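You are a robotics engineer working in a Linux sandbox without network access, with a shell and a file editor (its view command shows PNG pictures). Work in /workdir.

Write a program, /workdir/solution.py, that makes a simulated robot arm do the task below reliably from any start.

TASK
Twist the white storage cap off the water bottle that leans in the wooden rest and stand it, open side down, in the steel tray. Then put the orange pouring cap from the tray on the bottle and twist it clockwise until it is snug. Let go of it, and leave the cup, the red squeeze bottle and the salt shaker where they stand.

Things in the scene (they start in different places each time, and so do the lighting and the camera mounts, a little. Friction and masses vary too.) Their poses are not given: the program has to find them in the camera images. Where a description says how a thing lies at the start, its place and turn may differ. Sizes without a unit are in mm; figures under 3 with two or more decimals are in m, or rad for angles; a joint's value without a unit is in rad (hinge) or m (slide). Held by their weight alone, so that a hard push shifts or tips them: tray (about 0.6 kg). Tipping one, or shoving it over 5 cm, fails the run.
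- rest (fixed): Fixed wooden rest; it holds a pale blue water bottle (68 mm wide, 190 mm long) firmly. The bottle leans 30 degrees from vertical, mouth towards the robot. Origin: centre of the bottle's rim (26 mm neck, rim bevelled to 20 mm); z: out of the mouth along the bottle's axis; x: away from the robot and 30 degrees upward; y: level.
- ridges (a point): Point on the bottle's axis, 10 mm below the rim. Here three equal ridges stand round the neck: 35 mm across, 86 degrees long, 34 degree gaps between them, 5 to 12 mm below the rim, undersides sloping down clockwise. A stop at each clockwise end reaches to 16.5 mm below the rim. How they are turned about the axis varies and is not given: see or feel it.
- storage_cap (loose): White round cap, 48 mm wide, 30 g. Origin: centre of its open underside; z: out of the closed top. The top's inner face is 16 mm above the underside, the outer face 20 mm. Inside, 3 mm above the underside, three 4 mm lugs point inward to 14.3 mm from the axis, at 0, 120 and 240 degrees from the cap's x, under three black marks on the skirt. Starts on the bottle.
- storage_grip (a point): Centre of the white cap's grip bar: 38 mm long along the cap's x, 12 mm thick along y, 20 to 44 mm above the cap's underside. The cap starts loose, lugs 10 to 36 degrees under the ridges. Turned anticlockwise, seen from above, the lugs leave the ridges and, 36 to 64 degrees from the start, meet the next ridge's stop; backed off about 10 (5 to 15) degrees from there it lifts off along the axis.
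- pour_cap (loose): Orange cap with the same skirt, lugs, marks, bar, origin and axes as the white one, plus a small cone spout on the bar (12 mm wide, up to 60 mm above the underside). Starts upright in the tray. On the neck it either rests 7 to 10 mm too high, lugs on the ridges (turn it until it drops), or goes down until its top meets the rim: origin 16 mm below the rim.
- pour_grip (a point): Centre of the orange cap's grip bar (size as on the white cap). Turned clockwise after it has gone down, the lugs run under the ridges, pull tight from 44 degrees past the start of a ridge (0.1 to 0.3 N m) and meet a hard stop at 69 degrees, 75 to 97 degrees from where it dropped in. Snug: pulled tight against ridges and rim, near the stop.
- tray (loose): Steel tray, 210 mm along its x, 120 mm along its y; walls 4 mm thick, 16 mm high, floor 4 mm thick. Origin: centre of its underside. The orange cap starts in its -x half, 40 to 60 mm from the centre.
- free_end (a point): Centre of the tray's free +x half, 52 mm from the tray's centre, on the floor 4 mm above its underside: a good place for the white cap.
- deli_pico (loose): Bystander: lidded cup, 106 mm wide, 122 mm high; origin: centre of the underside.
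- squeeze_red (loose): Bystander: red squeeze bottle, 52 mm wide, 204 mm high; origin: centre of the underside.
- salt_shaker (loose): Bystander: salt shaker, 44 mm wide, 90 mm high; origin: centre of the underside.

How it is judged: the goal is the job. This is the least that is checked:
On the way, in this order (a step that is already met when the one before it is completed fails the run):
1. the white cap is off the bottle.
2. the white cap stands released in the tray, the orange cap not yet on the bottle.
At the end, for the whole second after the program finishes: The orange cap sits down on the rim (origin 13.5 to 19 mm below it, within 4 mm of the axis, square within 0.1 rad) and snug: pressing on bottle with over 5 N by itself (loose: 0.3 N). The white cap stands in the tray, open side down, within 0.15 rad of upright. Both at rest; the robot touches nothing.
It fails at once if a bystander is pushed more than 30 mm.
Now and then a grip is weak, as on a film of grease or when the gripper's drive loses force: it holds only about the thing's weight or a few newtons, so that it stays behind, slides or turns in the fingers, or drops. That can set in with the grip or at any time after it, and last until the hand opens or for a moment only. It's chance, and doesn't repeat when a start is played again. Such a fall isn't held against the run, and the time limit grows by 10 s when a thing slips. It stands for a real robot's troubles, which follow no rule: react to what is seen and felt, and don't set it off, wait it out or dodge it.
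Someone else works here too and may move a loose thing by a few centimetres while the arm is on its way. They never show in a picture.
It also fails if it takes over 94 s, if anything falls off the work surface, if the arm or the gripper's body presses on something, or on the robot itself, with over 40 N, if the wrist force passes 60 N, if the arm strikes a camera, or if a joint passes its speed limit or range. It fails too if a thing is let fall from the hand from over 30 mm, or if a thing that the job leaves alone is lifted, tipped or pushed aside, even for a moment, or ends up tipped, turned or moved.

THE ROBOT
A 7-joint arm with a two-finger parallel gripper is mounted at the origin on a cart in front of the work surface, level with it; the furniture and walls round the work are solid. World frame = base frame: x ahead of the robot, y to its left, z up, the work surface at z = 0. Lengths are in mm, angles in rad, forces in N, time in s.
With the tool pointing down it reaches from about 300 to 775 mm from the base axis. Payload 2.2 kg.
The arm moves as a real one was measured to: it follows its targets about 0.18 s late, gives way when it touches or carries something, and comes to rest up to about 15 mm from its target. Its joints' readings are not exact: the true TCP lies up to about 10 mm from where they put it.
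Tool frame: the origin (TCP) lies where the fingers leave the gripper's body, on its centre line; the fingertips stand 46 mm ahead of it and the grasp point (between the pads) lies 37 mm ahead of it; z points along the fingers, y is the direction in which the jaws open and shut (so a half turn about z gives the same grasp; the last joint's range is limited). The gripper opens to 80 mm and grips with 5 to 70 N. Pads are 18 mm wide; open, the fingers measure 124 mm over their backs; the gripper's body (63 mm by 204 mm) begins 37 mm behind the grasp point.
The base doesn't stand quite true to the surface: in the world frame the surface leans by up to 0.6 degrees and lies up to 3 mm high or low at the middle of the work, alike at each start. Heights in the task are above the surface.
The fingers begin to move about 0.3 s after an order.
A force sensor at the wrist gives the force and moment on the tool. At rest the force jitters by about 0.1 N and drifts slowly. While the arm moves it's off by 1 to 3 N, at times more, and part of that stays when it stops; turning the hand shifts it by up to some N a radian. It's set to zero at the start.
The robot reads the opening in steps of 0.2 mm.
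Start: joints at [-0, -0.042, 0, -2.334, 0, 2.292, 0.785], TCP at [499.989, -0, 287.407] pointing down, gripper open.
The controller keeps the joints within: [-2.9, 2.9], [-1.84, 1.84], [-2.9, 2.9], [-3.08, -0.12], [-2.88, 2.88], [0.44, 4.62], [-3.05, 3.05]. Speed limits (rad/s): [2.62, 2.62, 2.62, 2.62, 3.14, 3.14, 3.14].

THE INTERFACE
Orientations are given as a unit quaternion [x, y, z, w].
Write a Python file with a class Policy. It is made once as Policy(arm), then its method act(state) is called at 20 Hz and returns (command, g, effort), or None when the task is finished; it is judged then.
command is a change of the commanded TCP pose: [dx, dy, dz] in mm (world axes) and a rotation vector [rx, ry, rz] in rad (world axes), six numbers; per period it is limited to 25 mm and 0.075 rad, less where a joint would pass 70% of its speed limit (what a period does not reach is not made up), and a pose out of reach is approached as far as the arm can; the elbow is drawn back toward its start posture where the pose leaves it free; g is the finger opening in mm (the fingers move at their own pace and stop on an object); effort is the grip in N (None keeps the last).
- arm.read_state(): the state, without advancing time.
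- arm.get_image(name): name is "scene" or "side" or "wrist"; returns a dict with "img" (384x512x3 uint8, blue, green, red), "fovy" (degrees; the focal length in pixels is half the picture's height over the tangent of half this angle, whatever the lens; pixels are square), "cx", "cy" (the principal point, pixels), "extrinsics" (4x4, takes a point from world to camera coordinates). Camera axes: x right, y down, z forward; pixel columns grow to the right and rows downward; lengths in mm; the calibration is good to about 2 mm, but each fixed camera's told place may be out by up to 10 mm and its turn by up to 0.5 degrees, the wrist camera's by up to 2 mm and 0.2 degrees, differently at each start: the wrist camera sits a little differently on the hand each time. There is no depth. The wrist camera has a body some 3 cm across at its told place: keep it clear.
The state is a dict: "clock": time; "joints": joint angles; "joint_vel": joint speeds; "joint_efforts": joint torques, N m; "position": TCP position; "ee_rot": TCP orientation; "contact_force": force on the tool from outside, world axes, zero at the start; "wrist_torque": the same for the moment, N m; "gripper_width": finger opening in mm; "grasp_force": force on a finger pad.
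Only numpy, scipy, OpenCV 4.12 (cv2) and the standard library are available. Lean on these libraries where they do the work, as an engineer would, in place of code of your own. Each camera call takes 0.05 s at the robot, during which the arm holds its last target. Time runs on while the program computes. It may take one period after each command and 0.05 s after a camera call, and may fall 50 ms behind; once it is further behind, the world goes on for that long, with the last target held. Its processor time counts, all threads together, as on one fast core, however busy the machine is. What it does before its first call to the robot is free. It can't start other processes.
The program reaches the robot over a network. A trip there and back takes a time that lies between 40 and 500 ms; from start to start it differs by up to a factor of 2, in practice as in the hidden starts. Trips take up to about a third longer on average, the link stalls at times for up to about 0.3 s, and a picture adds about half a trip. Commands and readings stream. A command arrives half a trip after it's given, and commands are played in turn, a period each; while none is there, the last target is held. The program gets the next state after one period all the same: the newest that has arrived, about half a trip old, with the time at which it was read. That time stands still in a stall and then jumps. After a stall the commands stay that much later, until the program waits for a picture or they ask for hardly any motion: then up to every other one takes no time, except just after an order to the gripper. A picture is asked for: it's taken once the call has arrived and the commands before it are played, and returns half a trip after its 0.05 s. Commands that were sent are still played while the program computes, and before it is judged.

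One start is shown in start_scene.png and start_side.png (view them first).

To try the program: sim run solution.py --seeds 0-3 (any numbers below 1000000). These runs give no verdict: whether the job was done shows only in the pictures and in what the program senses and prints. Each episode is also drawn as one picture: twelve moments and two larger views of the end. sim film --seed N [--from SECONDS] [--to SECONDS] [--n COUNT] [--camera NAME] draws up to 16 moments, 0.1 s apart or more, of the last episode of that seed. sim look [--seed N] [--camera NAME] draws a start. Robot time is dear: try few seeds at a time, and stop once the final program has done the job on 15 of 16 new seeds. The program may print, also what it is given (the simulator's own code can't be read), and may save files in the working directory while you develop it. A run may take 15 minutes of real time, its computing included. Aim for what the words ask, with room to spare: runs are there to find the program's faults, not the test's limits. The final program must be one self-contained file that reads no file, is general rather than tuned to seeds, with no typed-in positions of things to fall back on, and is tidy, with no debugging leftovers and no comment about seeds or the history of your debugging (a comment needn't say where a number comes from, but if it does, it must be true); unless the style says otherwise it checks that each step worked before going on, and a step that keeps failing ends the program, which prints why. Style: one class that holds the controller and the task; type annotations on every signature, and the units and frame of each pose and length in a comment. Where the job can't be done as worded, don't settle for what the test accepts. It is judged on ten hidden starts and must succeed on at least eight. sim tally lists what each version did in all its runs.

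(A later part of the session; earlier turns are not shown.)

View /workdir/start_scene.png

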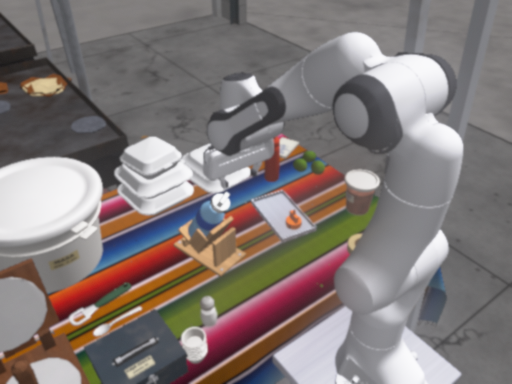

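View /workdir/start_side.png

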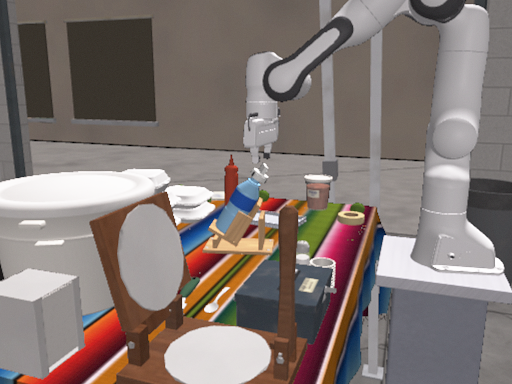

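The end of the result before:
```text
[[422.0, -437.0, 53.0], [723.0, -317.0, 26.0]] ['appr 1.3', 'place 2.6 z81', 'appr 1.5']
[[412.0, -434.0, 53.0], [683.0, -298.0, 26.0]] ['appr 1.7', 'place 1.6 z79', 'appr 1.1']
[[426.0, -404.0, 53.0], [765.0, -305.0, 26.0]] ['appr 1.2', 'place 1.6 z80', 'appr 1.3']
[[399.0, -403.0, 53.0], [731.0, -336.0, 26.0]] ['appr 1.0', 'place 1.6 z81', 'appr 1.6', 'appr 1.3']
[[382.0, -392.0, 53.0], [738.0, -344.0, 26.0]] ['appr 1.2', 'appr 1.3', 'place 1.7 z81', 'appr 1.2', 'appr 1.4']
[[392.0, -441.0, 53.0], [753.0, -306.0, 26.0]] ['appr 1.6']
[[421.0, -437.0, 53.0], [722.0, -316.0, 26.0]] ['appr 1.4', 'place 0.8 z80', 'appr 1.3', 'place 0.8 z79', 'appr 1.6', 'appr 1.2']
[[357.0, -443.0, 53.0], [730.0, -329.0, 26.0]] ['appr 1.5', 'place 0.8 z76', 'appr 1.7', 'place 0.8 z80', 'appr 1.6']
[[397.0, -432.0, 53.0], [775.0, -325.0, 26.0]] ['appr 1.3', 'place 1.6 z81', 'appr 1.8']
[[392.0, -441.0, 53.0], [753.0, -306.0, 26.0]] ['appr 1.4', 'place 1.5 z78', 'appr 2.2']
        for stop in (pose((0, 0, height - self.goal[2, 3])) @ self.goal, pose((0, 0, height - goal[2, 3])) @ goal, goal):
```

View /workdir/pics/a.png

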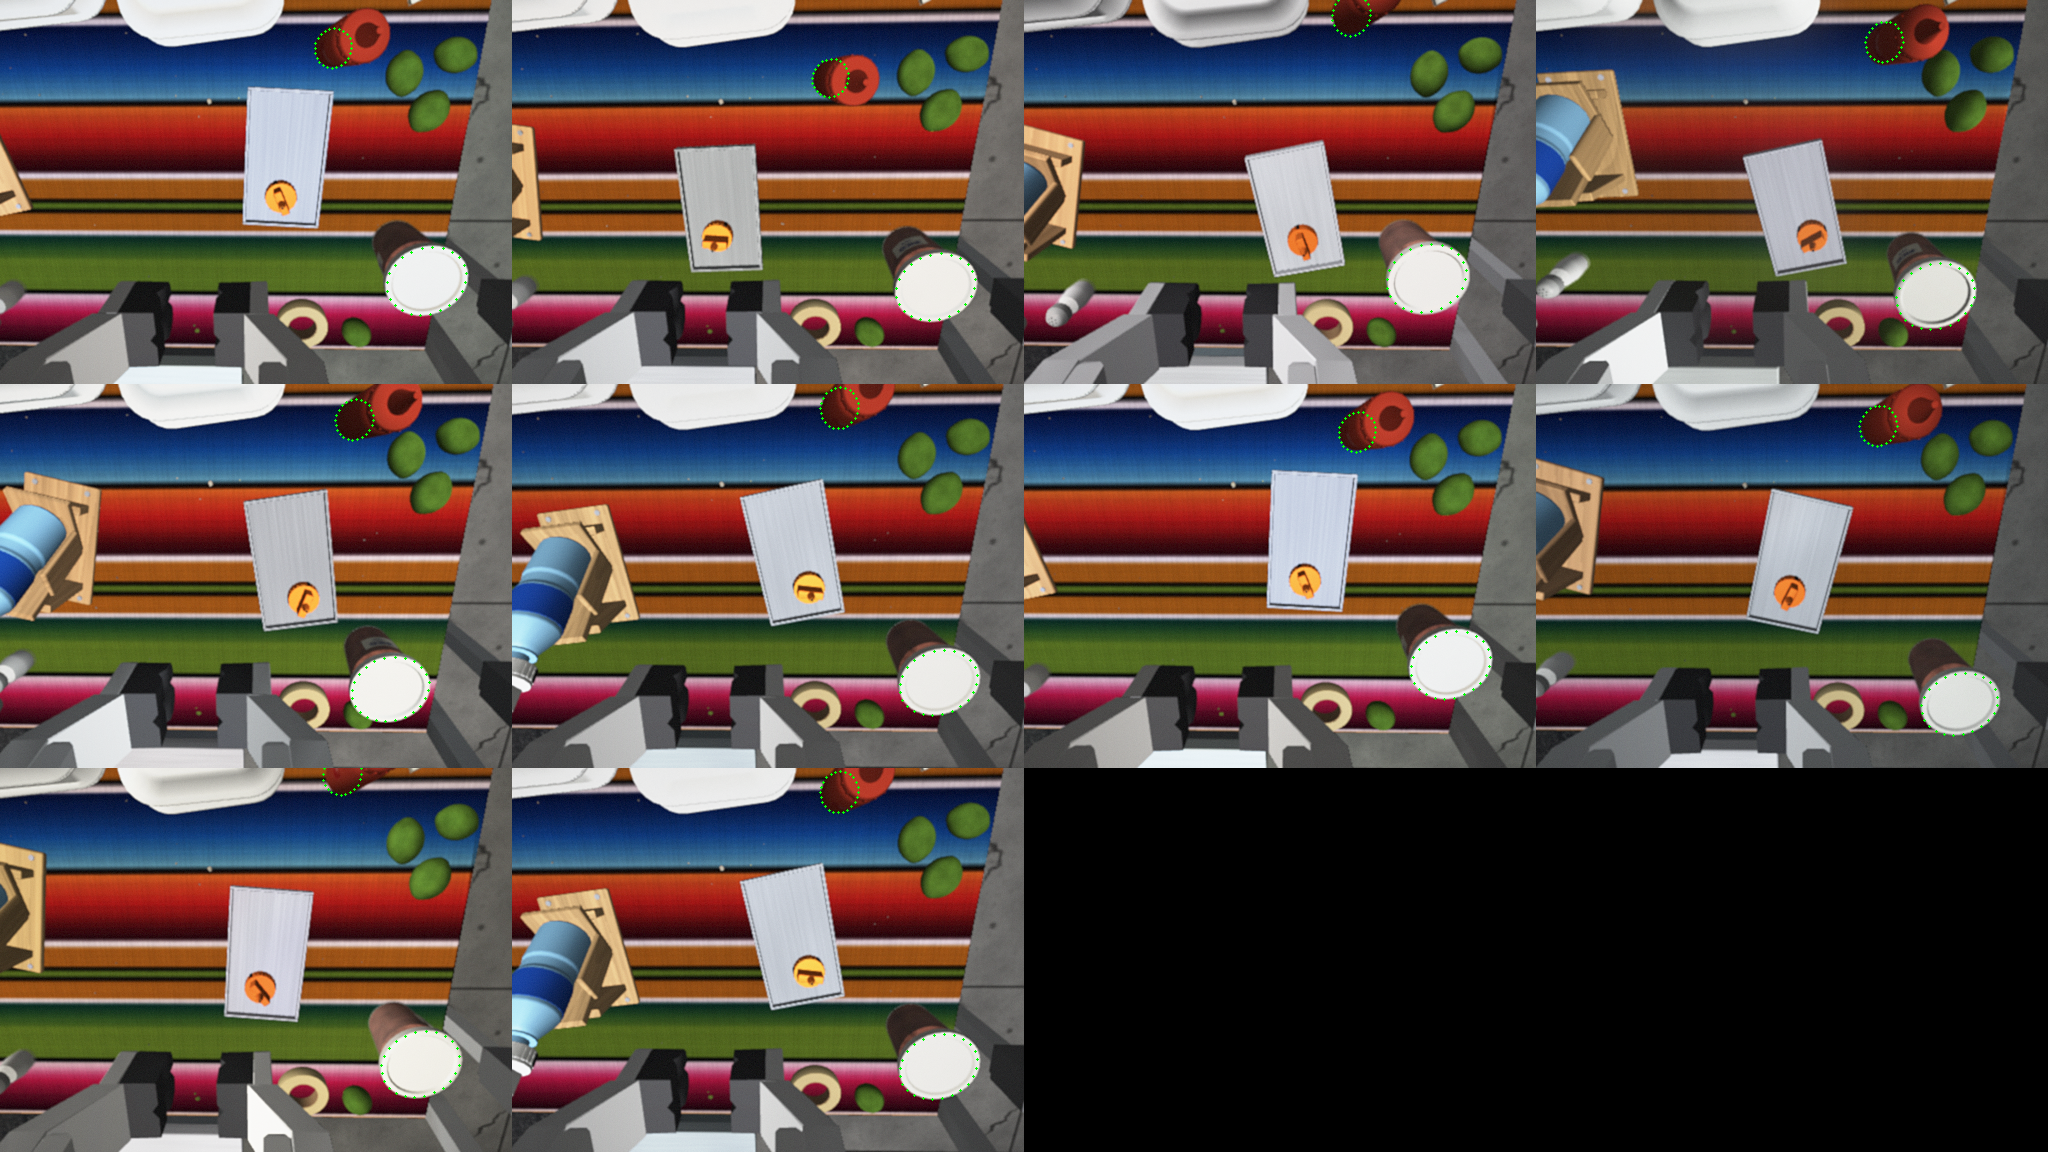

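```bash
cd /workdir && wc solution.py && cat solution.py | head -420
```

```bash
cd /workdir && sed -n '421,1000p' solution.py
```

```text
 1052  7172 53587 solution.py
"""Swap the white storage cap on the leaning bottle for the orange pouring cap.

Things are found by fitting their outlines to wrist pictures, last of all from the posture in
which they are handled, so that the errors of the joint readings cancel. The white cap's stop
shows where the gaps between the ridges are, and the black marks show where a cap's lugs are.

Units: mm, rad, N, N m, s. A pose is a 4x4 matrix that takes points (mm) from the thing's own
frame to the world (base) frame, unless its comment names another frame. A view is a dict
holding one wrist picture with the camera and hand poses it was taken from.
"""
from __future__ import annotations

from collections import deque
from typing import Any, Callable, Generator, Optional

import cv2
import numpy as np
from scipy.spatial.transform import Rotation

Array = np.ndarray
View = dict[str, Any]
Command = tuple[list[float], float, float]
Steps = Generator[Command, None, Any]
Edges = tuple[Array, Array]  # points (mm) and unit tangents, in the thing's frame
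Outline = Callable[[Array], Edges]  # the edges that show from an eye (mm, thing's frame)

DEG = np.pi / 180

# Cap, mm in the cap's frame.
CAP_RADIUS, CAP_TOP = 24.0, 20.0
BAR = np.array([[-19.0, -6.0, 20.0], [19.0, 6.0, 44.0]])  # lowest and highest corner
SKIRT = np.array([[-25.5, -25.5, 0.0], [25.5, 25.5, 20.0]])  # corners of a box round the skirt
GRIP_HEIGHT = 33.0  # where the pads take the bar

# Bottle: radii, and heights along its axis, in mm in the frame of a seated cap.
LEAN = 30 * DEG
RIM, RIM_RADIUS, MOUTH_RADIUS = 16.0, 10.0, 7.5
COLLAR, COLLAR_RADIUS = -10.5, 19.5
LABEL_TOP, LABEL_BOTTOM, LABEL_RADIUS = -51.5, -91.5, 34.5
FOOT, FOOT_RADIUS = -174.0, 33.6

# Tray, mm in the tray's frame.
TRAY_HALF = np.array([105.0, 60.0])
TRAY_RIM, TRAY_FLOOR = 16.0, 4.0
WHITE_PLACE, ORANGE_PLACE = 46.0, -50.0  # x at which a cap is stood

# Hand, mm in the tool's frame.
PADS = 37.0  # z of the grasp point
OPEN = 48.0  # opening for going over a bar
HULL = np.array([[x, y, 0.0] for x in (-31.5, 0, 31.5) for y in np.linspace(-102, 102, 13)]  # body
                + [[x, y, -32.0] for x in (55, 84) for y in (3, 19, 35)])  # camera
TURNING = np.array([0, 0, 0, 0, 0, 1])  # tool axes (shifts, turns) left free by a seated cap
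PRESSING = np.array([0, 0, 1, 0, 0, 1])  # the same for a cap resting on the ridges
GRIP_FORCE = 60.0  # N
TWIST_STIFFNESS = 12.6  # N m/rad, of a gripped bar about the tool's z

# Arm. Per joint: link length (mm), offset (mm) and twist (rad), modified Denavit-Hartenberg.
LINKS = ((0, 333, 0), (0, 0, -90 * DEG), (0, 316, 90 * DEG), (82.5, 0, 90 * DEG),
         (-82.5, 384, -90 * DEG), (0, 0, 90 * DEG), (88, 0, 90 * DEG))
FLANGE = 107.0  # mm along the last joint's axis
JOINT_STIFFNESS = np.array([43.0, 32, 54, 27, 38, 27, 11])  # N m/rad
FLANGE_STIFFNESS = np.array([780.0, 780, 780, 12.5, 12.5, 12.5])  # N/m and N m/rad
JOINT_FRICTION = np.array([0.45, 1.5, 0.35, 0.6, 0.6, 0.35, 0.4])  # N m, the part fed forward

# TCP positions (mm, world) from which the hand, pointing down, looks over the work surface.
RIGHT_VIEWS = ((620, -190, 480), (560, -100, 420), (500, -260, 450))
LEFT_VIEWS = ((570, 200, 450), (520, 260, 480), (620, 100, 480), (570, -50, 480))
SEARCH_VIEWS = ((560, -40, 420), (470, 130, 420), (640, 160, 420), (560, -240, 420))


# Geometry

def pose(xyz: Any = (0, 0, 0), rotvec: Any = (0, 0, 0)) -> Array:
    """Pose from a position (mm) and a rotation vector (rad), both in the parent frame."""
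    out = np.eye(4)
    out[:3, :3] = Rotation.from_rotvec(rotvec).as_matrix()
    out[:3, 3] = xyz
    return out


def spin(angle: float, rise: float = 0.0) -> Array:
    """A turn (rad) about, and a shift (mm) along, a frame's own z."""
    return pose((0, 0, rise), (0, 0, angle))


FLIP = pose(rotvec=(np.pi, 0, 0))  # between the tool's frame and one with z back along the fingers
GRIP = spin(0, GRIP_HEIGHT + PADS) @ FLIP  # pose of the tool in the frame of a well-gripped cap


def apply(frame: Array, points: Array) -> Array:
    """Points (mm) taken from a frame into its parent."""
    return points @ frame[:3, :3].T + frame[:3, 3]


def origin_in(frame: Array, other: Array) -> Array:
    """The origin (mm) of one pose in the frame of another, which is given first."""
    return (other[:3, 3] - frame[:3, 3]) @ frame[:3, :3]


def turn_between(a: Array, b: Array) -> float:
    """The turn (rad) about a's z that takes a's x to b's x."""
    return float(np.arctan2(a[:3, 1] @ b[:3, 0], a[:3, 0] @ b[:3, 0]))


def lean_between(a: Array, b: Array) -> float:
    """The angle (rad) between two frames' z axes."""
    return float(np.arccos(np.clip(a[:3, 2] @ b[:3, 2], -1, 1)))


def wrap(angle: float, period: float = 2 * np.pi, about: float = 0.0) -> float:
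    """The angle (rad) nearest to about that differs from the given one by whole periods."""
    return (angle - about + period / 2) % period - period / 2 + about


def tightened(start: Array, cap: Array) -> float:
    """How far (rad, clockwise) a cap's pose is turned from start; its bar's two ends look alike."""
    return wrap(turn_between(cap, start), np.pi, 45 * DEG)


def difference(a: Array, b: Array) -> Array:
    """The shift (mm) and turn (rad), world axes, that take pose b to pose a."""
    return np.r_[a[:3, 3] - b[:3, 3], Rotation.from_matrix(a[:3, :3] @ b[:3, :3].T).as_rotvec()]


def shifted(frame: Array, change: Array) -> Array:
    """A pose after a shift (mm) and a turn (rad) about its own origin, world axes."""
    out = pose(frame[:3, 3] + change[:3], change[3:])
    out[:3, :3] = out[:3, :3] @ frame[:3, :3]
    return out


def bottle_pose(xyz: Any, heading: float) -> Array:
    """Frame at xyz (mm, world) with z out of a bottle whose foot points along heading (rad)."""
    return pose(xyz, (0, 0, heading)) @ pose(rotvec=(0, -LEAN, 0))


# The arm

def hand_pose(state: dict[str, Any]) -> Array:
    """Pose of the tool as the robot reads it."""
    return pose(state["position"], Rotation.from_quat(state["ee_rot"]).as_rotvec())


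def swing_twist(frame: Array) -> tuple[Array, float, float]:
    """Split a frame with z roughly up into its lean (rotation vector) and its twist (rad).

    The third value is how far (rad, anticlockwise) a hand coming down that z has its last
    joint from mid-range, roughly; the twist is unwrapped to keep that under half a turn.
    """
    axis = frame[:3, 2]
    swing = np.cross([0, 0, 1], axis) / np.sinc(np.arccos(np.clip(axis[2], -1, 1)) / np.pi)
    bearing = np.arctan2(frame[1, 3], frame[0, 3])
    middle = np.pi / 4 + bearing + 2 * (axis[1] * np.cos(bearing) - axis[0] * np.sin(bearing))
    wrist = wrap(turn_between(pose(rotvec=swing), frame) - middle)
    return swing, middle + wrist, wrist


def within_reach(frame: Array, period: float, wrist: float) -> Array:
    """Turn a frame by whole periods (rad) to bring the last joint near wrist (rad from mid-range)."""
    now = swing_twist(frame)[2]
    return frame @ spin(wrap(now, period, wrist) - now)


def path(start: Array, goal: Array, arched: bool) -> tuple[Callable[[float], Array], float, float]:
    """Tool poses from start (0) to goal (1), with the length (mm) and the turn (rad) of the way.

    An arched path runs level at its higher end and upright at its lower end.
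    """
    (swing0, twist0, _), (swing1, twist1, _) = swing_twist(start @ FLIP), swing_twist(goal @ FLIP)
    a, b = start[:3, 3], goal[:3, 3]
    low, high = (a, b) if a[2] < b[2] else (b, a)
    corner = np.r_[low[:2], high[2]] if arched else (a + b) / 2

    def at(u: float) -> Array:
        position = (1 - u) ** 2 * a + 2 * u * (1 - u) * corner + u ** 2 * b
        return pose(position, swing0 + u * (swing1 - swing0)) @ spin(twist0 + u * (twist1 - twist0)) @ FLIP

    length = np.linalg.norm(corner - a) + np.linalg.norm(b - corner)
    return at, float(length), float(np.hypot(np.linalg.norm(swing1 - swing0), twist1 - twist0))


def friction_lead(joints: Array, tcp: Array, error: Array) -> Array:
    """How far the target must lead the TCP for the joints to slide so as to shrink an error.

    tcp is in mm, world; the error and the lead are a shift (mm) and a turn (rad), world axes.
    """
    frames = [np.eye(4)]
    for (length, offset, twist), angle in zip(LINKS, joints):
        frames.append(frames[-1] @ pose((length, 0, 0), (twist, 0, 0)) @ spin(angle, offset))
    axes, origins = np.array(frames[1:])[:, :3, 2], np.array(frames[1:])[:, :3, 3]
    at_tcp, at_flange = (np.vstack([np.cross(axes, point - origins).T / 1000, axes.T])
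                         for point in (tcp, origins[-1] + FLANGE * axes[-1]))
    millimetres = np.array([1000, 1000, 1000, 1, 1, 1])
    wanted = np.linalg.pinv(at_tcp) @ (error / millimetres)
    stiffness = at_flange.T @ np.diag(FLANGE_STIFFNESS) @ at_flange + np.diag(JOINT_STIFFNESS)
    return millimetres * (at_tcp @ np.linalg.solve(stiffness, JOINT_FRICTION * np.tanh(wanted / 0.0015)))


# Outlines

def hidden(eye: Array, points: Array, box: Array) -> Array:
    """Which points a box (two corners) hides from the eye; all in mm in the box's frame."""
    ray = points - eye
    ray = np.where(np.abs(ray) < 1e-9, 1e-9, ray)
    a, b = (box[0] - eye) / ray, (box[1] - eye) / ray
    enter, leave = np.minimum(a, b).max(-1), np.maximum(a, b).min(-1)
    return (enter < leave) & (enter < 1) & (leave > 0)


def circle(radius: float, height: float, count: int) -> Edges:
    """A circle about z; radius and height in mm."""
    a = np.arange(count) * 2 * np.pi / count
    return (np.c_[radius * np.cos(a), radius * np.sin(a), np.full(count, height)],
            np.c_[-np.sin(a), np.cos(a), np.zeros(count)])


def segment(start: Any, end: Any, step: float) -> Edges:
    """A line between two points (mm), sampled about step (mm) apart, without its ends."""
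    span = np.subtract(end, start)
    length = np.linalg.norm(span)
    share = np.linspace(0, 1, int(length / step) + 2)[1:-1, None]
    return start + share * span, np.tile(span / length, (len(share), 1))


def near_arc(eye: Array, radius: float, height: float, count: int) -> Edges:
    """The part of a circle round a cylinder that faces the eye (mm, cylinder's frame)."""
    points, tangents = circle(radius, height, count)
    facing = points[:, :2] @ eye[:2] > 1.1 * radius ** 2
    return points[facing], tangents[facing]


def join(parts: list[Edges]) -> Edges:
    """One set of edges from several."""
    return np.vstack([p for p, _ in parts]), np.vstack([t for _, t in parts])


def cap_outline(eye: Array) -> Edges:
    """A cap's top face, skirt and bar as they show from the eye (mm, cap's frame)."""
    parts = [circle(CAP_RADIUS - 0.2, CAP_TOP, 60), near_arc(eye, CAP_RADIUS, 1.5, 40)]
    corners = np.array([[1, 1], [-1, 1], [-1, -1], [1, -1]]) * (BAR[1, :2] - 0.3)  # its edges are rounded
    sides = list(zip(corners, np.roll(corners, -1, 0)))
    low, high = BAR[0, 2], BAR[1, 2] - 0.3
    facing = [(eye[:2] - a) @ [b[1] - a[1], a[0] - b[0]] > 0 for a, b in sides]
    for i, (a, b) in enumerate(sides):
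        parts.append(segment([*a, high], [*b, high], 2.5))
        if facing[i]:
            parts.append(segment([*a, low], [*b, low], 2.5))
        if facing[i] != facing[i - 1]:
            parts.append(segment([*a, low], [*a, high], 4.0))
    points, tangents = join(parts)
    shown = ~hidden(eye, points, BAR + [[0.7], [-0.7]])
    return points[shown], tangents[shown]


def bottle_outline(eye: Array) -> Edges:
    """The bottle's label and foot as they show from the eye (mm, frame of a seated cap)."""
    parts = [near_arc(eye, LABEL_RADIUS, LABEL_TOP, 60), near_arc(eye, LABEL_RADIUS, LABEL_BOTTOM, 60),
             near_arc(eye, FOOT_RADIUS, FOOT, 60)]
    half = np.arccos(min(1.0, LABEL_RADIUS / np.hypot(*eye[:2])))
    for a in np.arctan2(eye[1], eye[0]) + np.array([-half, half]):
        side = LABEL_RADIUS * np.array([np.cos(a), np.sin(a)])
        parts.append(segment([*side, LABEL_TOP], [*side, LABEL_BOTTOM], 4.0))
    return join(parts)


def round_outline(eye: Array) -> Edges:
    """Those edges of the capped bottle that don't depend on the cap's turn (mm, cap's frame)."""
    return join([circle(CAP_RADIUS - 0.2, CAP_TOP, 40), bottle_outline(eye)])


def capped_bottle_outline(eye: Array) -> Edges:
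    """The bottle with a cap seated on it (mm, cap's frame)."""
    return join([cap_outline(eye), bottle_outline(eye)])


def neck_outline(eye: Array) -> Edges:
    """The bare neck's mouth, rim and collar (mm, frame of a seated cap)."""
    collar, tangents = circle(COLLAR_RADIUS, COLLAR, 120)
    near = collar[:, :2] @ eye[:2] > 0
    return join([circle(MOUTH_RADIUS, RIM, 30), circle(RIM_RADIUS, RIM, 30), (collar[near], tangents[near])])


# Pictures

def project(view: View, points: Array) -> Array:
    """Pixels (column, row) of world points (mm)."""
    cam = apply(view["extrinsics"], points)
    return view["focal"] * cam[..., :2] / np.maximum(cam[..., 2:], 1.0) + view["centre"]


def unproject(view: View, pixels: Array, height: float) -> Array:
    """World points (mm) at which the pixels' rays reach a height (mm, world z)."""
    rays = np.c_[(pixels - view["centre"]) / view["focal"], np.ones(len(pixels))]
    rays = rays @ view["extrinsics"][:3, :3]
    return view["eye"] + rays * ((height - view["eye"][2]) / rays[:, 2:])


def sample(image: Array, pixels: Array) -> Array:
    """Interpolated values of an image at an (n, m, 2) array of pixels."""
    return cv2.remap(image, pixels.astype(np.float32), None, cv2.INTER_LINEAR, borderMode=cv2.BORDER_REPLICATE)


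def marked(mask: Array, stride: int) -> Array:
    """Pixels (column, row), stride apart, at which a mask is set."""
    return np.argwhere(mask[::stride, ::stride])[:, ::-1] * float(stride)


def colour_masks(view: View) -> dict[str, Array]:
    """Masks (0 or 1) of the colours that the things are told apart by."""
    hue, sat, val = cv2.split(cv2.cvtColor(cv2.blur(view["img"], (3, 3)), cv2.COLOR_BGR2HSV))
    masks = {"grey": (sat < 60) & (val > 55),
             "white": (sat < 60) & (val > 150),
             "pale": (hue > 88) & (hue < 112) & (sat > 45) & (sat < 150) & (val > 70),
             "navy": (hue > 105) & (hue < 125) & (sat > 150) & (val > 35),
             "orange": (hue > 4) & (hue < 28) & (sat > 140) & (val > 40),
             "red": ((hue < 8) | (hue > 172)) & (sat > 120) & (val > 30)}
    return {name: mask.astype(np.float32) for name, mask in masks.items()}


def in_sight(view: View, points: Array) -> Array:
    """Which world points (mm) lie inside the picture and not behind a finger or a held cap."""
    pixels = project(view, points)
    shown = np.all((pixels > 3) & (pixels < np.array(view["img"].shape[1::-1]) - 4), axis=-1)
    to_tool = np.linalg.inv(view["hand"])
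    eye, local, half = apply(to_tool, view["eye"]), apply(to_tool, points), view["width"] / 2
    for side in (1, -1):
        for thickness, tip in ((18.0, 48.0), (28.0, 26.0)):  # mm, tool frame
            finger = np.array([[-13.0, half + 0.8, -20.0], [13.0, half + thickness, tip]])
            shown &= ~hidden(eye * [1, side, 1], local * [1, side, 1], finger)
    if "held" in view:
        to_cap = np.linalg.inv(view["held"])
        for box in (SKIRT, BAR):
            shown &= ~hidden(apply(to_cap, view["eye"]), apply(to_cap, points), box)
    return shown


def image_edges(view: View, frame: Array, outline: Outline) -> tuple[Array, Array, Array]:
    """A thing's edges as the view should show them: points (mm, own frame), pixels, normals."""
    points, tangents = outline(apply(np.linalg.inv(frame), view["eye"]))
    world = apply(frame, points)
    pixels = project(view, world)
    along = project(view, apply(frame, points + tangents)) - pixels
    normals = along[:, ::-1] * [1, -1] / (np.linalg.norm(along, axis=1, keepdims=True) + 1e-9)
    shown = in_sight(view, world)
    return points[shown], pixels[shown], normals[shown]


def edge_strength(view: View, pixels: Array, normals: Array) -> Array:
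    """Colour step (grey levels per pixel) across edges; pixels is (n, m, 2), normals (n, 2)."""
    half = 0.75 * normals[:, None]
    step = sample(view["smooth"], pixels + half) - sample(view["smooth"], pixels - half)
    return np.sqrt(np.einsum("ijk,ijk->ij", step, step) / 3) / 1.5


def search(view: View, guesses: list[Array], outline: Outline, reach: float) -> Array:
    """The guessed pose, shifted across the view by up to reach (mm), that lies best on edges."""
    best, found = -1.0, guesses[0]
    for guess in guesses:
        points, pixels, normals = image_edges(view, guess, outline)
        if len(points) < 20:
            continue
        scales = view["focal"] / apply(view["extrinsics"] @ guess, points)[:, 2]  # pixels per mm
        step = max(2.0 / scales.mean(), reach / 25)  # mm
        ticks = np.arange(-np.ceil(reach / step), np.ceil(reach / step) + 1) * step
        shifts = np.stack(np.meshgrid(ticks, ticks), -1).reshape(-1, 2)
        strength = edge_strength(view, pixels[:, None] + scales[:, None, None] * shifts, normals)
        score = (strength / (strength + 8)).mean(0)
        if score.max() > best:
            best, found = score.max(), pose(shifts[score.argmax()] @ view["extrinsics"][:2, :3]) @ guess
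    return found


def refine(view: View, guess: Array, outline: Outline, spread: Any,
           reaches: tuple[float, ...] = (6, 5, 4, 3, 2, 2)) -> tuple[Array, float]:
    """Fit a thing's outline to the picture's edges; returns its pose and the share that fits.

    spread says how far the guessed pose may be out: three shifts (mm) and three turns (rad),
    in the thing's frame. reaches says how far (pixels) each round looks for an edge.
    """
    change, share = np.zeros(6), 0.0
    for reach in reaches:
        frame = guess @ pose(change[:3], change[3:])
        points, pixels, normals = image_edges(view, frame, outline)
        if len(points) < 20:
            return guess, 0.0
        ticks = np.arange(-reach, reach + 0.1, 0.25)
        strength = edge_strength(view, pixels[:, None] + ticks[:, None] * normals[:, None], normals)
        peaks = (strength >= np.roll(strength, 1, 1)) & (strength >= np.roll(strength, -1, 1))
        peaks[:, [0, -1]] = False
        pick = (peaks * np.sqrt(strength) * np.exp(-0.5 * (ticks / reach) ** 2)).argmax(1)
        contrast = (peaks * strength)[np.arange(len(pick)), pick]
        nudged = [guess @ pose(x[:3], x[3:]) for x in change + 1e-4 * np.eye(6)]
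        slopes = np.array([((project(view, apply(f, points)) - pixels) * normals).sum(1) for f in nudged]).T / 1e-4
        misfit, step = ticks[pick], np.zeros(6)
        for scale in (1.0, 0.5, 0.3):
            weight = contrast / (contrast + 6) / np.sqrt(1 + (misfit / (scale * reach)) ** 2)
            step = np.linalg.lstsq(np.vstack([weight[:, None] * slopes, np.diag(1 / np.array(spread))]),
                                   np.r_[weight * ticks[pick], -change / spread], rcond=None)[0]
            misfit = ticks[pick] - slopes @ step
        change += step
        half_mm = 0.5 * view["focal"] / apply(view["extrinsics"] @ frame, points)[:, 2]  # pixels
        share = float(np.mean((np.abs(misfit) < np.maximum(1.0, half_mm)) & (contrast > 4)))
    return guess @ pose(change[:3], change[3:]), share


# Finding things

def find_bottle(view: View) -> Optional[Array]:
    """Pose of the white cap on the bottle, from a view looking down on it, or None."""
    masks = colour_masks(view)
    masks["not blue"] = 1 - np.maximum(masks["pale"], masks["navy"])
    arc = np.array([[np.cos(a), np.sin(a), 0] for a in np.linspace(-1, 1, 5)])

    def band(radius: float, *heights: float) -> Array:
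        return np.vstack([radius * arc + [0, 0, h] for h in heights])

    # The colour expected at patches of points (mm, cap's frame).
    patches = [("grey", circle(19, CAP_TOP, 8)[0]), ("pale", band(28, -36)),
               ("navy", band(34, LABEL_TOP - 7, LABEL_BOTTOM + 7)), ("pale", band(34, -110, -155)),
               ("not blue", np.array([[0, y, h] for y in (-41, 41) for h in (-50, -70, -90)]))]
```

```text
    near_bottle = cv2.dilate(cv2.erode(masks["pale"], np.ones((7, 7))), np.ones((121, 121)))
    pixels = marked(cv2.erode(masks["grey"], np.ones((9, 9))) * near_bottle, 4)
    fits = []
    for height in np.arange(180.0, 270.0, 15.0):  # mm, world z of the cap's top face
        tops = unproject(view, pixels, height)
        best, guess = 0.2, None
        for heading in np.arange(-48, 49, 6) * DEG:
            frame, score = bottle_pose((0, 0, 0), heading) @ spin(0, -CAP_TOP), np.ones(len(tops))
            for name, patch in patches:
                live = score > best
                if live.any():
                    colours = sample(masks[name], project(view, tops[live, None] + apply(frame, patch)))
                    score[live] *= 0.1 + 0.9 * colours.mean(1)
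            if score.max(initial=0.0) > best:
                best, guess = score.max(), pose(tops[score.argmax()]) @ frame
        if guess is not None:
            guess = search(view, [shifted(guess, np.array([0, 0, 0, 0, 0, a * DEG])) for a in range(-12, 13, 4)],
                           round_outline, 12.0)
            fits.append(refine(view, guess, round_outline, (20, 20, 20, 0.2, 0.004, 0.3), (8, 8, 6, 5, 4, 3, 2)))
    if not fits:
        return None
    guess = max(fits, key=lambda fit: fit[1])[0]
    guess = search(view, [guess @ spin(a) for a in np.arange(0, 180, 5) * DEG], cap_outline, 0.0)
    found, share = refine(view, guess, capped_bottle_outline, (20, 20, 20, 0.01, 0.01, 0.2))
    return found if share > 0.7 else None


def find_tray(view: View, near: Optional[Array] = None) -> Optional[Array]:
    """Pose of the tray, or None: up to a half turn, or else close to the pose near."""
    cell = 3.0  # mm per cell of a map of the plane of the tray's rim
    if near is None:
        middle, cells = unproject(view, view["centre"][None], TRAY_RIM)[0], 110
        headings = np.arange(-90, 90, 4) * DEG
    else:
        middle, cells = np.r_[near[:2, 3], TRAY_RIM], 70
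        headings = turn_between(np.eye(4), near) + np.arange(-21, 22, 3) * DEG
    ticks = np.arange(-cells, cells + 1) * cell
    offsets = np.stack(np.meshgrid(ticks, ticks, [0.0]), -1)[:, :, 0]
    known = in_sight(view, middle + offsets).astype(np.float32)
    grey = sample(colour_masks(view)["grey"], project(view, middle + offsets))
    votes = (2 * cv2.morphologyEx(grey, cv2.MORPH_CLOSE, np.ones((3, 3))) - 1) * known
    penalty = 0.0 if near is None else 2e-4 * np.linalg.norm(offsets, axis=-1).astype(np.float32)
    local = offsets[cells - 48:cells + 49, cells - 48:cells + 49, :2]
    fits = []
    for heading in headings:
        outside = (np.abs(local @ spin(heading)[:2, :2]) - TRAY_HALF).max(-1)
        inner, ring = outside < 0, (outside >= 0) & (outside < 15)
        kernel = (inner / inner.sum() - ring / ring.sum()).astype(np.float32) / 2
        scores = cv2.filter2D(votes, -1, kernel, borderType=cv2.BORDER_CONSTANT) - penalty
        _, score, _, place = cv2.minMaxLoc(scores)
        fits.append((score, heading, place[::-1], kernel))
    score, heading, place, kernel = max(fits, key=lambda fit: fit[0])
    seen = cv2.filter2D(known, -1, np.abs(kernel), borderType=cv2.BORDER_CONSTANT)[place]
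    if seen < (0.8 if near is None else 0.15) or score < 0.45 * seen:
        return None
    return pose((*(middle + offsets[place])[:2], 0), (0, 0, heading))


def find_bystanders(view: View) -> list[tuple[float, float, float, float]]:
    """The cup and the squeeze bottle, if in view, as upright cylinders: x, y, radius, top (mm, world)."""
    masks, found = colour_masks(view), []
    masks["red"] *= masks["red"].mean(1, keepdims=True) < 0.35  # the cloth's red stripes fill whole rows
    for colour, radius, levels, top, least in (("white", 53.0, (122.0,), 122.0, 0.7),
                                               ("red", 26.0, (0.0, 60.0, 120.0), 204.0, 0.4)):
        centres = unproject(view, marked(masks[colour], 3), levels[0])[:, None]
        if len(centres):
            inside = np.vstack([circle(radius - 5, level - levels[0], 12)[0] for level in levels])
            around = sample(masks[colour], project(view, centres + circle(radius + 6, 0, 24)[0]))
            score = sample(masks[colour], project(view, centres + inside)).mean(1) - around.mean(1)
            if score.max() > least:
                found.append((*centres[score.argmax(), 0, :2], radius, top))
    return found


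def fit_cap(view: View, guess: Array, reach: float, turn: float, lean: float) -> tuple[Array, float]:
    """The best pose for a cap near a guessed one, and the share of its edges that fit.

    The guess may be out by reach (mm) across the view, turn (rad) about its axis and lean (rad).
    """
    count = round(turn / (6 * DEG))
    guess = search(view, [guess @ spin(6 * DEG * i) for i in range(-count, count + 1)], cap_outline, reach)
    ray = (guess[:3, 3] - view["eye"]) / np.linalg.norm(guess[:3, 3] - view["eye"])
    guess = search(view, [pose(d * ray) @ guess for d in range(-15, 16, 5)], cap_outline, 3.0)
    return refine(view, guess, cap_outline, (10, 10, 10, lean, lean, 0.1))


def find_cap(view: View, guess: Array, lean: float = 0.005) -> Optional[Array]:
    """Pose of a cap in a close view, or None; looks further from the guessed pose if need be."""
    found, share = fit_cap(view, guess, 14.0, 12 * DEG, lean)
    if share < 0.75:
        found, share = max((found, share), fit_cap(view, guess, 45.0, 90 * DEG, 0.1), key=lambda fit: fit[1])
    return found if share > 0.65 else None


def find_standing_cap(view: View, colour: str) -> Optional[Array]:
    """Pose of a cap of a colour standing anywhere on the surface or in the tray, or None."""
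    height = TRAY_FLOOR + CAP_TOP
    rim = circle(CAP_RADIUS, 0.0, 32)[0]
    middle = unproject(view, view["centre"][None], height)
    normals = project(view, middle + rim) - project(view, middle)
    normals /= np.linalg.norm(normals, axis=1, keepdims=True)
    tops = unproject(view, marked(cv2.blur(colour_masks(view)[colour], (17, 17)) > 0.7, 2), height)
    if not len(tops):
        return None
    strength = np.hstack([edge_strength(view, project(view, rim[:, None] + part), normals)
                          for part in np.array_split(tops, 1 + len(tops) // 20000)])
    score, fits = (strength / (strength + 8)).mean(0), []
    for _ in range(3):
        top = tops[score.argmax()]
        fits.append(fit_cap(view, pose(top - [0, 0, CAP_TOP]), 5.0, 90 * DEG, 0.005))
        score[np.linalg.norm(tops - top, axis=1) < CAP_RADIUS] = 0
    found, share = max(fits, key=lambda fit: fit[1])
    return found if share > 0.75 else None


def find_held(view: View, expected: Array) -> Array:
    """Pose of the cap between the fingers: about the expected one, unless it plainly slid or turned."""
    found, share = refine(view, search(view, [expected], cap_outline, 3.0), cap_outline,
                          (1, 2, 0.3, 0.005, 0.01, 0.01))
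    loose = (5, 2, 5, 0.005, 0.1, 0.01)
    slipped = [refine(view, found, cap_outline, loose)]
    if share < 0.75:
        guesses = [expected @ pose((0, 0, GRIP_HEIGHT), (0, tilt, 0)) @ spin(0, -GRIP_HEIGHT - slide)
                   for slide in range(-3, 19, 3) for tilt in np.arange(-42, 43, 6) * DEG]
        slipped.append(refine(view, search(view, guesses, cap_outline, 6.0), cap_outline, loose))
    other, other_share = max(slipped, key=lambda fit: fit[1])
    if other_share > max(share + 0.1, 0.65):
        return other
    return found if share > 0.55 else expected


def lug_angle(view: View) -> float:
    """Angle (rad, held cap's frame) of a lug: only one end of the bar has a black mark below it."""
    points = np.array([[[24.6 * np.cos(a), 24.6 * np.sin(a), h] for h in (7, 9, 11, 13)]
                       for a in np.array([0, -22, 22]) * DEG])  # on the skirt: mm, cap's frame
    front, *sides = np.median(sample(view["smooth"], project(view, apply(view["held"], points))).max(-1), axis=1)
    return 0.0 if front < 0.6 * min(sides) else 60 * DEG


class Policy:
    """The controller and the task. Each step of the task is a generator of commands."""

    def __init__(self, arm: Any) -> None:
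        cv2.setNumThreads(1)
        self.arm = arm
        self.state: dict[str, Any] = {}
        self.fresh = True  # whether the state is newer than the one before
        self.hand = np.eye(4)  # pose of the tool as read
        self.goal = np.eye(4)  # pose the tool should have
        self.target = np.eye(4)  # pose the arm has been commanded to
        self.trim = np.zeros(6)  # steady offset of the target: mm and rad, world axes
        self.lead = np.zeros(6)  # offset of the target against joint friction: mm and rad, world axes
        self.opening = 16.0  # mm; nearly shut, the fingers hide little of the first picture
        self.grip = GRIP  # pose of the tool in the held cap's frame
        self.lug = 0.0  # rad, angle of a lug in the held cap's frame
        self.tray = np.eye(4)  # pose of the tray
        self.neck = np.eye(4)  # pose of a seated cap, with any turn
        self.gap: Optional[Array] = None  # pose of a seated cap whose x points at a gap between the ridges
        self.obstacles: list[tuple[float, float, float, float]] = []  # x, y, radius, top: mm, world
        self.steps = self.task()

    def act(self, state: dict[str, Any]) -> Optional[Command]:
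        """The next command, or None once the job is done or has been given up."""
        self.fresh = state["clock"] > self.state.get("clock", -1.0)
        self.state, self.hand = state, hand_pose(state)
        try:
            return next(self.steps, None)
        except RuntimeError as error:
            self.say(f"giving up: {error}")
            return None

    def say(self, text: str) -> None:
        """Print a line with the time."""
        print(f"{self.state['clock']:5.1f} s  {text}")

    # Motion

    def step(self, goal: Array, free: Any = 1.0) -> Command:
        """One period's command toward a tool pose.

        free marks the tool's axes (three shifts, three turns) along which nothing holds the
        hand; only along those is joint friction made up for. None keeps the lead as it is.
        """
        self.goal, axes = goal, goal[:3, :3]
        if free is not None:
            error = ((difference(goal, self.hand).reshape(2, 3) @ axes).ravel() * free).reshape(2, 3) @ axes.T
            self.lead += 0.5 * (friction_lead(self.state["joints"], self.hand[:3, 3], error.ravel()) - self.lead)
        wanted = difference(shifted(goal, self.trim + self.lead), self.target)
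        change = wanted / max(1.0, np.linalg.norm(wanted[:3]) / 24, np.linalg.norm(wanted[3:]) / 0.072)
        self.target = shifted(self.target, change)
        return change.tolist(), self.opening, GRIP_FORCE

    def wait(self, seconds: float, free: Any = None) -> Steps:
        """Hold the goal."""
        for _ in range(round(seconds * 20)):
            yield self.step(self.goal, free)

    def move(self, goal: Array, speed: float = 330.0, arched: bool = False,
             guard: float = np.inf, free: Any = 1.0) -> Steps:
        """Move the tool to a pose at up to speed (mm/s); a slow move trims away its sideways error.

        Returns False if a force over guard (N) or the loss of a held cap cut the move short.
        """
        at, length, turn = path(self.goal, goal, arched)
        direction = (goal[:3, 3] - self.goal[:3, 3]) / max(length, 1.0)
        force, carrying = self.state["contact_force"], self.holding()
        cruise = max(1, round(20 * max(length / speed, turn / 1.2)))  # periods
        pace = np.convolve(np.ones(cruise), np.hanning(min(cruise, 10) + 4)[1:-1])
        for u in np.cumsum(pace) / pace.sum():
            if np.linalg.norm(self.state["contact_force"] - force) > guard:
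                self.goal = self.hand
                return False
            if carrying and not self.holding():
                return False
            if speed <= 30 and length > 10 and self.fresh:
                error = self.goal[:3, 3] - self.hand[:3, 3]
                self.trim[:3] += 0.05 * (error - (error @ direction) * direction)
            yield self.step(at(u), free)
        return True

    def clearance(self, hand: Array) -> float:
        """The least distance (mm) of the gripper's body and camera, at a tool pose, from an obstacle."""
        points = apply(hand, HULL)
        return min((float(np.maximum(np.hypot(points[:, 0] - x, points[:, 1] - y) - radius, points[:, 2] - top).min())
                    for x, y, radius, top in self.obstacles), default=np.inf)

    def travel(self, goal: Array) -> Steps:
        """Move to a tool pose, over the top of any obstacle in the way; False if a held cap is lost."""
        at = path(self.goal, goal, True)[0]
        room = [self.clearance(at(u)) for u in np.linspace(0, 1, 25)]
        if min(room) >= min(20.0, room[0] - 1, room[-1] - 1):
            return (yield from self.move(goal, arched=True))
        height = max(self.goal[2, 3], goal[2, 3], *(top + 40 for *_, top in self.obstacles))  # mm, world z
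        for stop in (pose((0, 0, height - self.goal[2, 3])) @ self.goal, pose((0, 0, height - goal[2, 3])) @ goal, goal):
            if not (yield from self.move(stop)):
                return False
        return True

    def clear_turn(self, cap: Array, most: int, wrist: float) -> tuple[float, float]:
        """How to turn the hand over a cap's pose to keep clear of obstacles.

        Returns whole half turns, preferring the last joint near wrist (rad from mid-range),
        and a skew against the bar, as small as may be and at most most degrees; both in rad.
        """
        options = []
        for half in (0.0, np.pi):
            for skew in np.arange(-most, most + 1, 10) * DEG:
                frame = cap @ spin(half + skew)
                joint = swing_twist(frame)[2]
                if abs(joint) < 135 * DEG:
                    lack = max(0.0, 20 - self.clearance(frame @ GRIP))
                    options.append((lack + 4 * abs(skew) + 0.5 * abs(joint - wrist), half, skew))
        return min(options)[1:]

    def rest(self, free: Any = None) -> Steps:
        """Hold the goal until the hand stands still."""
        yield from self.wait(0.25, free)
        recent: deque[Array] = deque(maxlen=4)
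        for _ in range(30):
            yield self.step(self.goal, free)
            if self.fresh:
                recent.append(difference(self.goal, self.hand) * [1, 1, 1, 100, 100, 100])
                if len(recent) == 4 and np.ptp(recent, axis=0).max() < 0.5:
                    return

    def settle(self, tolerance: float) -> Steps:
        """Trim the target until the hand rests within tolerance (mm, or 0.01 rad) of the goal."""
        limits = np.array([12, 12, 12, 0.04, 0.04, 0.04])  # mm and rad
        yield from self.rest()
        for _ in range(3):
            error = difference(self.goal, self.hand)
            self.trim = np.clip(self.trim + 0.8 * error, -limits, limits)
< truncated lines 273-285 >
...self.step(self.goal, free)
            if self.fresh:
                recent.append(self.state["gripper_width"])
                arrived = recent[-1] > opening - 5 if opening else recent[-1] < 13.5
                if arrived and len(recent) == 3 and np.ptp(recent) < 0.5:
                    return

    # Sensing

    def look(self) -> View:
        """A wrist picture; the hand should be at rest."""
        shot = self.arm.get_image("wrist")
        state = self.arm.read_state()
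        return {"img": shot["img"], "smooth": cv2.GaussianBlur(shot["img"].astype(np.float32), (0, 0), 0.6),
                "focal": shot["img"].shape[0] / 2 / np.tan(shot["fovy"] * DEG / 2),
                "centre": np.array([shot["cx"], shot["cy"]]),
                "extrinsics": shot["extrinsics"], "eye": np.linalg.inv(shot["extrinsics"])[:3, 3],
                "hand": hand_pose(state), "width": state["gripper_width"]}

    def look_past_cap(self) -> View:
        """A picture with the held cap located in it; brings the grip up to date."""
        view = self.look()
        view["held"] = find_held(view, view["hand"] @ np.linalg.inv(self.grip))
        self.grip = np.linalg.inv(view["held"]) @ view["hand"]
        return view

    def holding(self) -> bool:
        """Whether there is a bar between the shut fingers."""
        return self.opening == 0 and self.state["gripper_width"] > 10.0

    def firm(self) -> bool:
        """Whether the pads lie flat on the bar and press on it."""
        return self.holding() and self.state["gripper_width"] < 13.5 and self.state["grasp_force"] > GRIP_FORCE / 4

    def held(self) -> Array:
        """Pose of the held cap."""
        return self.hand @ np.linalg.inv(self.grip)

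    def on_neck(self, cap: Array) -> bool:
        """Whether a cap's pose puts it on the bottle."""
        return bool(np.linalg.norm(origin_in(self.neck, cap)) < 35)

    def survey(self, places: tuple[tuple[int, int, int], ...], find: Callable[[View], Any], missing: str) -> Steps:
        """Look down from one TCP position (mm, world) after another until find gives something."""
        for place in places:
            goal = pose(place) @ FLIP
            yield from self.move(goal) if self.goal[2, 3] > 250 else self.travel(goal)
            yield from self.rest()
            found = find(self.look())
            if found is not None:
                return found
        raise RuntimeError(missing)

    def tray_and_orange(self, view: View) -> Optional[Array]:
        """Note the bystanders and the tray, whose +x end is the free one; returns the orange cap's pose."""
        self.obstacles += find_bystanders(view)
        tray, cap = find_tray(view), find_standing_cap(view, "orange")
        if tray is None or cap is None:
            return None
        self.tray = tray @ spin(np.pi if origin_in(tray, cap)[0] > 0 else 0.0)
        return cap

    def follow_tray(self, view: View) -> bool:
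        """Bring the tray's pose up to date from a close view; False if it can't be made out."""
        tray = find_tray(view, self.tray)
        if tray is not None:
            self.tray = tray
        return tray is not None

    def find_again(self, name: str) -> Steps:
        """Open the hand and look for the white or orange cap after a mishap; returns its pose."""
        self.say(f"the {name} cap is not in the hand as it should be; looking for it")
        last, colour = self.held(), "grey" if name == "white" else name
        yield from self.rest(0.0)
        yield from self.let_go(45.0)
        if np.linalg.norm(origin_in(self.neck, last)) < 130:
            guess = self.neck @ spin(turn_between(self.neck, last))
            yield from self.move(guess @ spin(0, 65) @ GRIP)
            yield from self.rest()
            cap = find_cap(self.look(), guess, 0.05)
            if cap is not None and self.on_neck(cap):
                return cap
        elif last[2, 3] < 150:
            yield from self.rest()
            cap = find_standing_cap(self.look(), colour)
            if cap is not None:
                return cap
        places = tuple(sorted(SEARCH_VIEWS, key=lambda place: np.linalg.norm(place[:2] - last[:2, 3])))
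        return (yield from self.survey(places, lambda view: find_standing_cap(view, colour),
                                       f"the {name} cap is not to be seen standing open side down"))

    # Handling a cap

    def grasp(self, cap: Array, wrist: float) -> Steps:
        """Take a cap by its bar, the last joint near wrist (rad from mid-range); False if that fails.

        Next to an obstacle the hand comes down askew, and the closing jaws turn the cap.
        """
        for _ in range(4):
            half, skew = self.clear_turn(cap, 0 if self.on_neck(cap) else 40, wrist)
            cap, self.opening = cap @ spin(half), OPEN + 10 * abs(skew)
            above = cap @ spin(skew, 62) @ GRIP
            yield from self.move(above) if self.on_neck(cap) else self.travel(above)
            yield from self.settle(6.0)
            expected, cap = cap, find_cap(self.look(), cap)
            if cap is None:
                return False
            if np.hypot(*origin_in(expected, cap)[:2]) > 15 or abs(turn_between(expected, cap)) > 12 * DEG:
                continue
            if (yield from self.move(cap @ spin(skew) @ GRIP, 70.0, guard=9.0)):
                yield from self.settle(2.2)
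                seen, share = fit_cap(self.look(), cap, 4.0, 0.0, 0.005)
                if share > 0.6 and np.linalg.norm(origin_in(cap, seen)) < 5:
                    yield from self.fingers(0.0)
                    if self.holding() and self.state["gripper_width"] < 13.5:
                        self.grip = np.linalg.inv(seen @ spin(skew)) @ self.hand
                        self.lug = lug_angle(self.look_past_cap())
                        return True
            self.say("the grasp did not go as expected; trying again")
            yield from self.let_go(50.0)
        return False

    def let_go(self, rise: float) -> Steps:
        """Open the hand and draw it back along the fingers by rise (mm)."""
        self.goal = self.hand
        yield from self.fingers(OPEN)
        yield from self.move(self.goal @ spin(0, -rise), 150.0)

    def regrip(self) -> Steps:
        """Open and shut the fingers where they are; the cap must be able to stay put by itself."""
        self.say("the grip is not sound; gripping again")
        self.goal, cap = self.hand, self.held()
        yield from self.fingers(OPEN)
        seen, share = fit_cap(self.look(), cap, 5.0, 12 * DEG, 0.03)
        yield from self.fingers(0.0)
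        if share > 0.6:
            self.grip = np.linalg.inv(seen @ spin(turn_between(seen, cap))) @ self.hand
        if self.holding():
            self.look_past_cap()

    def twist(self, quick: float, limit: float, idle: Array, torque: float, press: float = 0.0) -> Steps:
        """Turn the held cap about its axis until it resists with torque (N m).

        It turns fast through the first quick (rad) and no further than limit (rad,
        anticlockwise positive), aiming press (mm) deeper along the axis. idle is the wrist's
        moment (N m, world axes) with the cap loose. Returns the cap's pose at the stop, or
        None if it met none or the grip gave way.
        """
        cap, sign, angle = self.held(), np.sign(limit), 0.0
        while angle < abs(limit) and self.firm():
            resisting = sign * (idle - self.state["wrist_torque"]) @ cap[:3, 2]
            if resisting > torque:
                return cap @ spin(turn_between(cap, self.held()) - sign * resisting / TWIST_STIFFNESS)
            if self.fresh:
                angle += (2.0 if angle < quick else 0.6) * DEG
            yield self.step(cap @ spin(sign * angle, -press) @ self.grip, TURNING)
        self.goal = self.hand
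        return None

    def unscrew(self, untouched: bool) -> Steps:
        """Turn the held cap to the stop and back off to the gap; False if the grip gives way."""
        start = self.held()
        stop = yield from self.twist(30 * DEG if untouched else 0.0, 90 * DEG, self.state["wrist_torque"], 0.3)
        if stop is not None:
            self.say(f"the white cap met its stop after {turn_between(start, stop) / DEG:.0f} degrees")
            self.gap = stop @ spin(self.lug - 10 * DEG)
            yield from self.move(stop @ spin(-10 * DEG) @ self.grip, free=TURNING)
        yield from self.rest(TURNING)
        return self.firm() and self.gap is not None

    def lift(self) -> Steps:
        """Draw the held cap clear along its axis; if it doesn't come along, set it back and return False."""
        cap, grip = self.held(), self.grip
        if (yield from self.move(cap @ spin(0, 9) @ grip, 40.0, guard=14.0)):
            yield from self.rest()
            self.look_past_cap()
            slid = abs(origin_in(grip, self.grip)[2]) > 2.5 or lean_between(grip, self.grip) > 5 * DEG
            if (self.firm() and not slid
                    and (not self.on_neck(cap) or (yield from self.move(cap @ spin(0, 26) @ grip, 30.0, guard=14.0)))):
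                return (yield from self.move(cap @ spin(0, 58) @ grip, 120.0))
        self.grip = grip
        if self.holding():
            yield from self.move(cap @ spin(0, -3) @ grip, 40.0)
            yield from self.rest()
        return False

    def pick_up(self, screwed: bool, untouched: bool = False) -> Steps:
        """Get the held cap into the air, unscrewing it first if need be; False if that keeps failing.

        With its lugs in the gaps a cap topples off the leaning neck, so it is turned back
        under the ridges before the fingers open for a new grip.
        """
        safe = self.held()
        for _ in range(3):
            if (not screwed or (yield from self.unscrew(untouched))) and (yield from self.lift()):
                return True
            if not self.holding():
                break
            if screwed:
                yield from self.move(safe @ spin(-8 * DEG, -2) @ self.grip, free=PRESSING)
                yield from self.rest(TURNING)
            yield from self.regrip()
        return False

    def stand_in_tray(self, along: float) -> Steps:
        """Stand the held cap at x = along (mm, tray's frame) and let go; returns its pose as seen, or None."""
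        place = pose((along, 0, TRAY_FLOOR))
        for _ in range(3):
            spot = self.tray @ place
            spot = spot @ spin(sum(self.clear_turn(spot, 80, 0.0)))
            for height in (62.0, 230.0):  # mm above the tray's floor
                if not (yield from self.travel(spot @ spin(0, height) @ self.grip)):
                    return None
                yield from self.settle(6.0)
                if self.follow_tray(self.look_past_cap()):
                    break
            else:
                raise RuntimeError("the tray is not where it was")
            if height < 100 and np.linalg.norm(origin_in(spot, self.tray @ place)) < 18:
                break
        else:
            raise RuntimeError("the tray does not stay in one place")
        spot[:3, 3] = (self.tray @ place)[:3, 3]
        if not self.holding():
            return None
        yield from self.move(spot @ spin(0, 16) @ self.grip, 110.0)
        yield from self.wait(0.25)
        if (yield from self.move(spot @ spin(0, -40) @ self.grip, 16.0, guard=3.5)):
            raise RuntimeError("the cap did not touch the tray's floor")
        yield from self.rest(0.0)
        cap = self.held()
        yield from self.let_go(62.0)
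        yield from self.rest()
        view = self.look()
        self.follow_tray(view)
        return find_cap(view, cap, 0.1)

    def seat(self) -> Steps:
        """Lower the held cap over the neck until its top meets the rim; False if that fails."""
        seat = within_reach(self.gap @ spin(-self.lug), 120 * DEG, 30 * DEG)
        # From higher up the neck's mouth shows past the cap, from lower down its collar: all mm.
        for height, tolerance, reach in ((112.0, 6.0, 14.0), (34.0, 2.0, 4.0)):
            if not (yield from self.travel(seat @ spin(0, height) @ self.grip) if height > 100
                    else self.move(seat @ spin(0, height) @ self.grip, 110.0)):
                return False
            yield from self.settle(tolerance)
            view = self.look_past_cap()
            if not self.holding() or lean_between(self.grip, GRIP) > 12 * DEG:
                return False
            found, share = refine(view, search(view, [seat], neck_outline, reach), neck_outline,
                                  (10, 10, 0.3, 0.002, 0.002, 0.001))
            if share > 0.6:
                seat = found
        if np.linalg.norm(origin_in(self.goal, seat @ spin(0, 34) @ self.grip)) > 4:
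            yield from self.move(seat @ spin(0, 34) @ self.grip, 40.0)
            yield from self.settle(2.0)
        yield from self.move(seat @ spin(0, -5) @ self.grip, 18.0, guard=12.0)
        toward_middle = -1 if swing_twist(seat)[2] > 30 * DEG else 1
        for angle in np.array([0, -12, 12, 30, 45, 60, 75]) * DEG * toward_middle:
            yield from self.move(seat @ spin(angle, -6) @ self.grip, 35.0, free=PRESSING)
            yield from self.rest(PRESSING)
            if not self.holding():
                return False
            if origin_in(seat, self.held())[2] < 4:
                self.look_past_cap()  # the bar may have slid up between the fingers instead
                if origin_in(seat, self.held())[2] < 4:
                    return True
        self.say("the orange cap does not go down")
        yield from self.move(self.held() @ spin(0, 58) @ self.grip, 60.0, guard=20.0)
        return False

    # The task

    def stow_white(self) -> Steps:
        """Take the white cap off the bottle and stand it in the tray."""
        cap = self.neck
        for attempt in range(5):
            on_neck = self.on_neck(cap)
            lifted = ((yield from self.grasp(cap, -33 * DEG if on_neck else 0.0))
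                      and (yield from self.pick_up(on_neck, attempt == 0)))
            cap = (yield from self.stand_in_tray(WHITE_PLACE)) if lifted else None
            if cap is None:
                cap = yield from self.find_again("white")
            place, lean = origin_in(self.tray, cap), lean_between(self.tray, cap)
            if np.all(np.abs(place[:2]) < TRAY_HALF - CAP_RADIUS) and lean < 0.1:
                self.say(f"the white cap stands in the tray at x {place[0]:.0f}, y {place[1]:.0f} mm,"
                         f" leaning {lean:.2f} rad")
                return
        raise RuntimeError("the white cap could not be stood in the tray")

    def tighten(self, start: Array) -> Steps:
        """Turn the held cap clockwise to the stop and let go; start is its pose when it dropped in.

        Returns its pose as then seen, or None, and whether the stop was felt.
        """
        idle, stop = self.state["wrist_torque"], None
```

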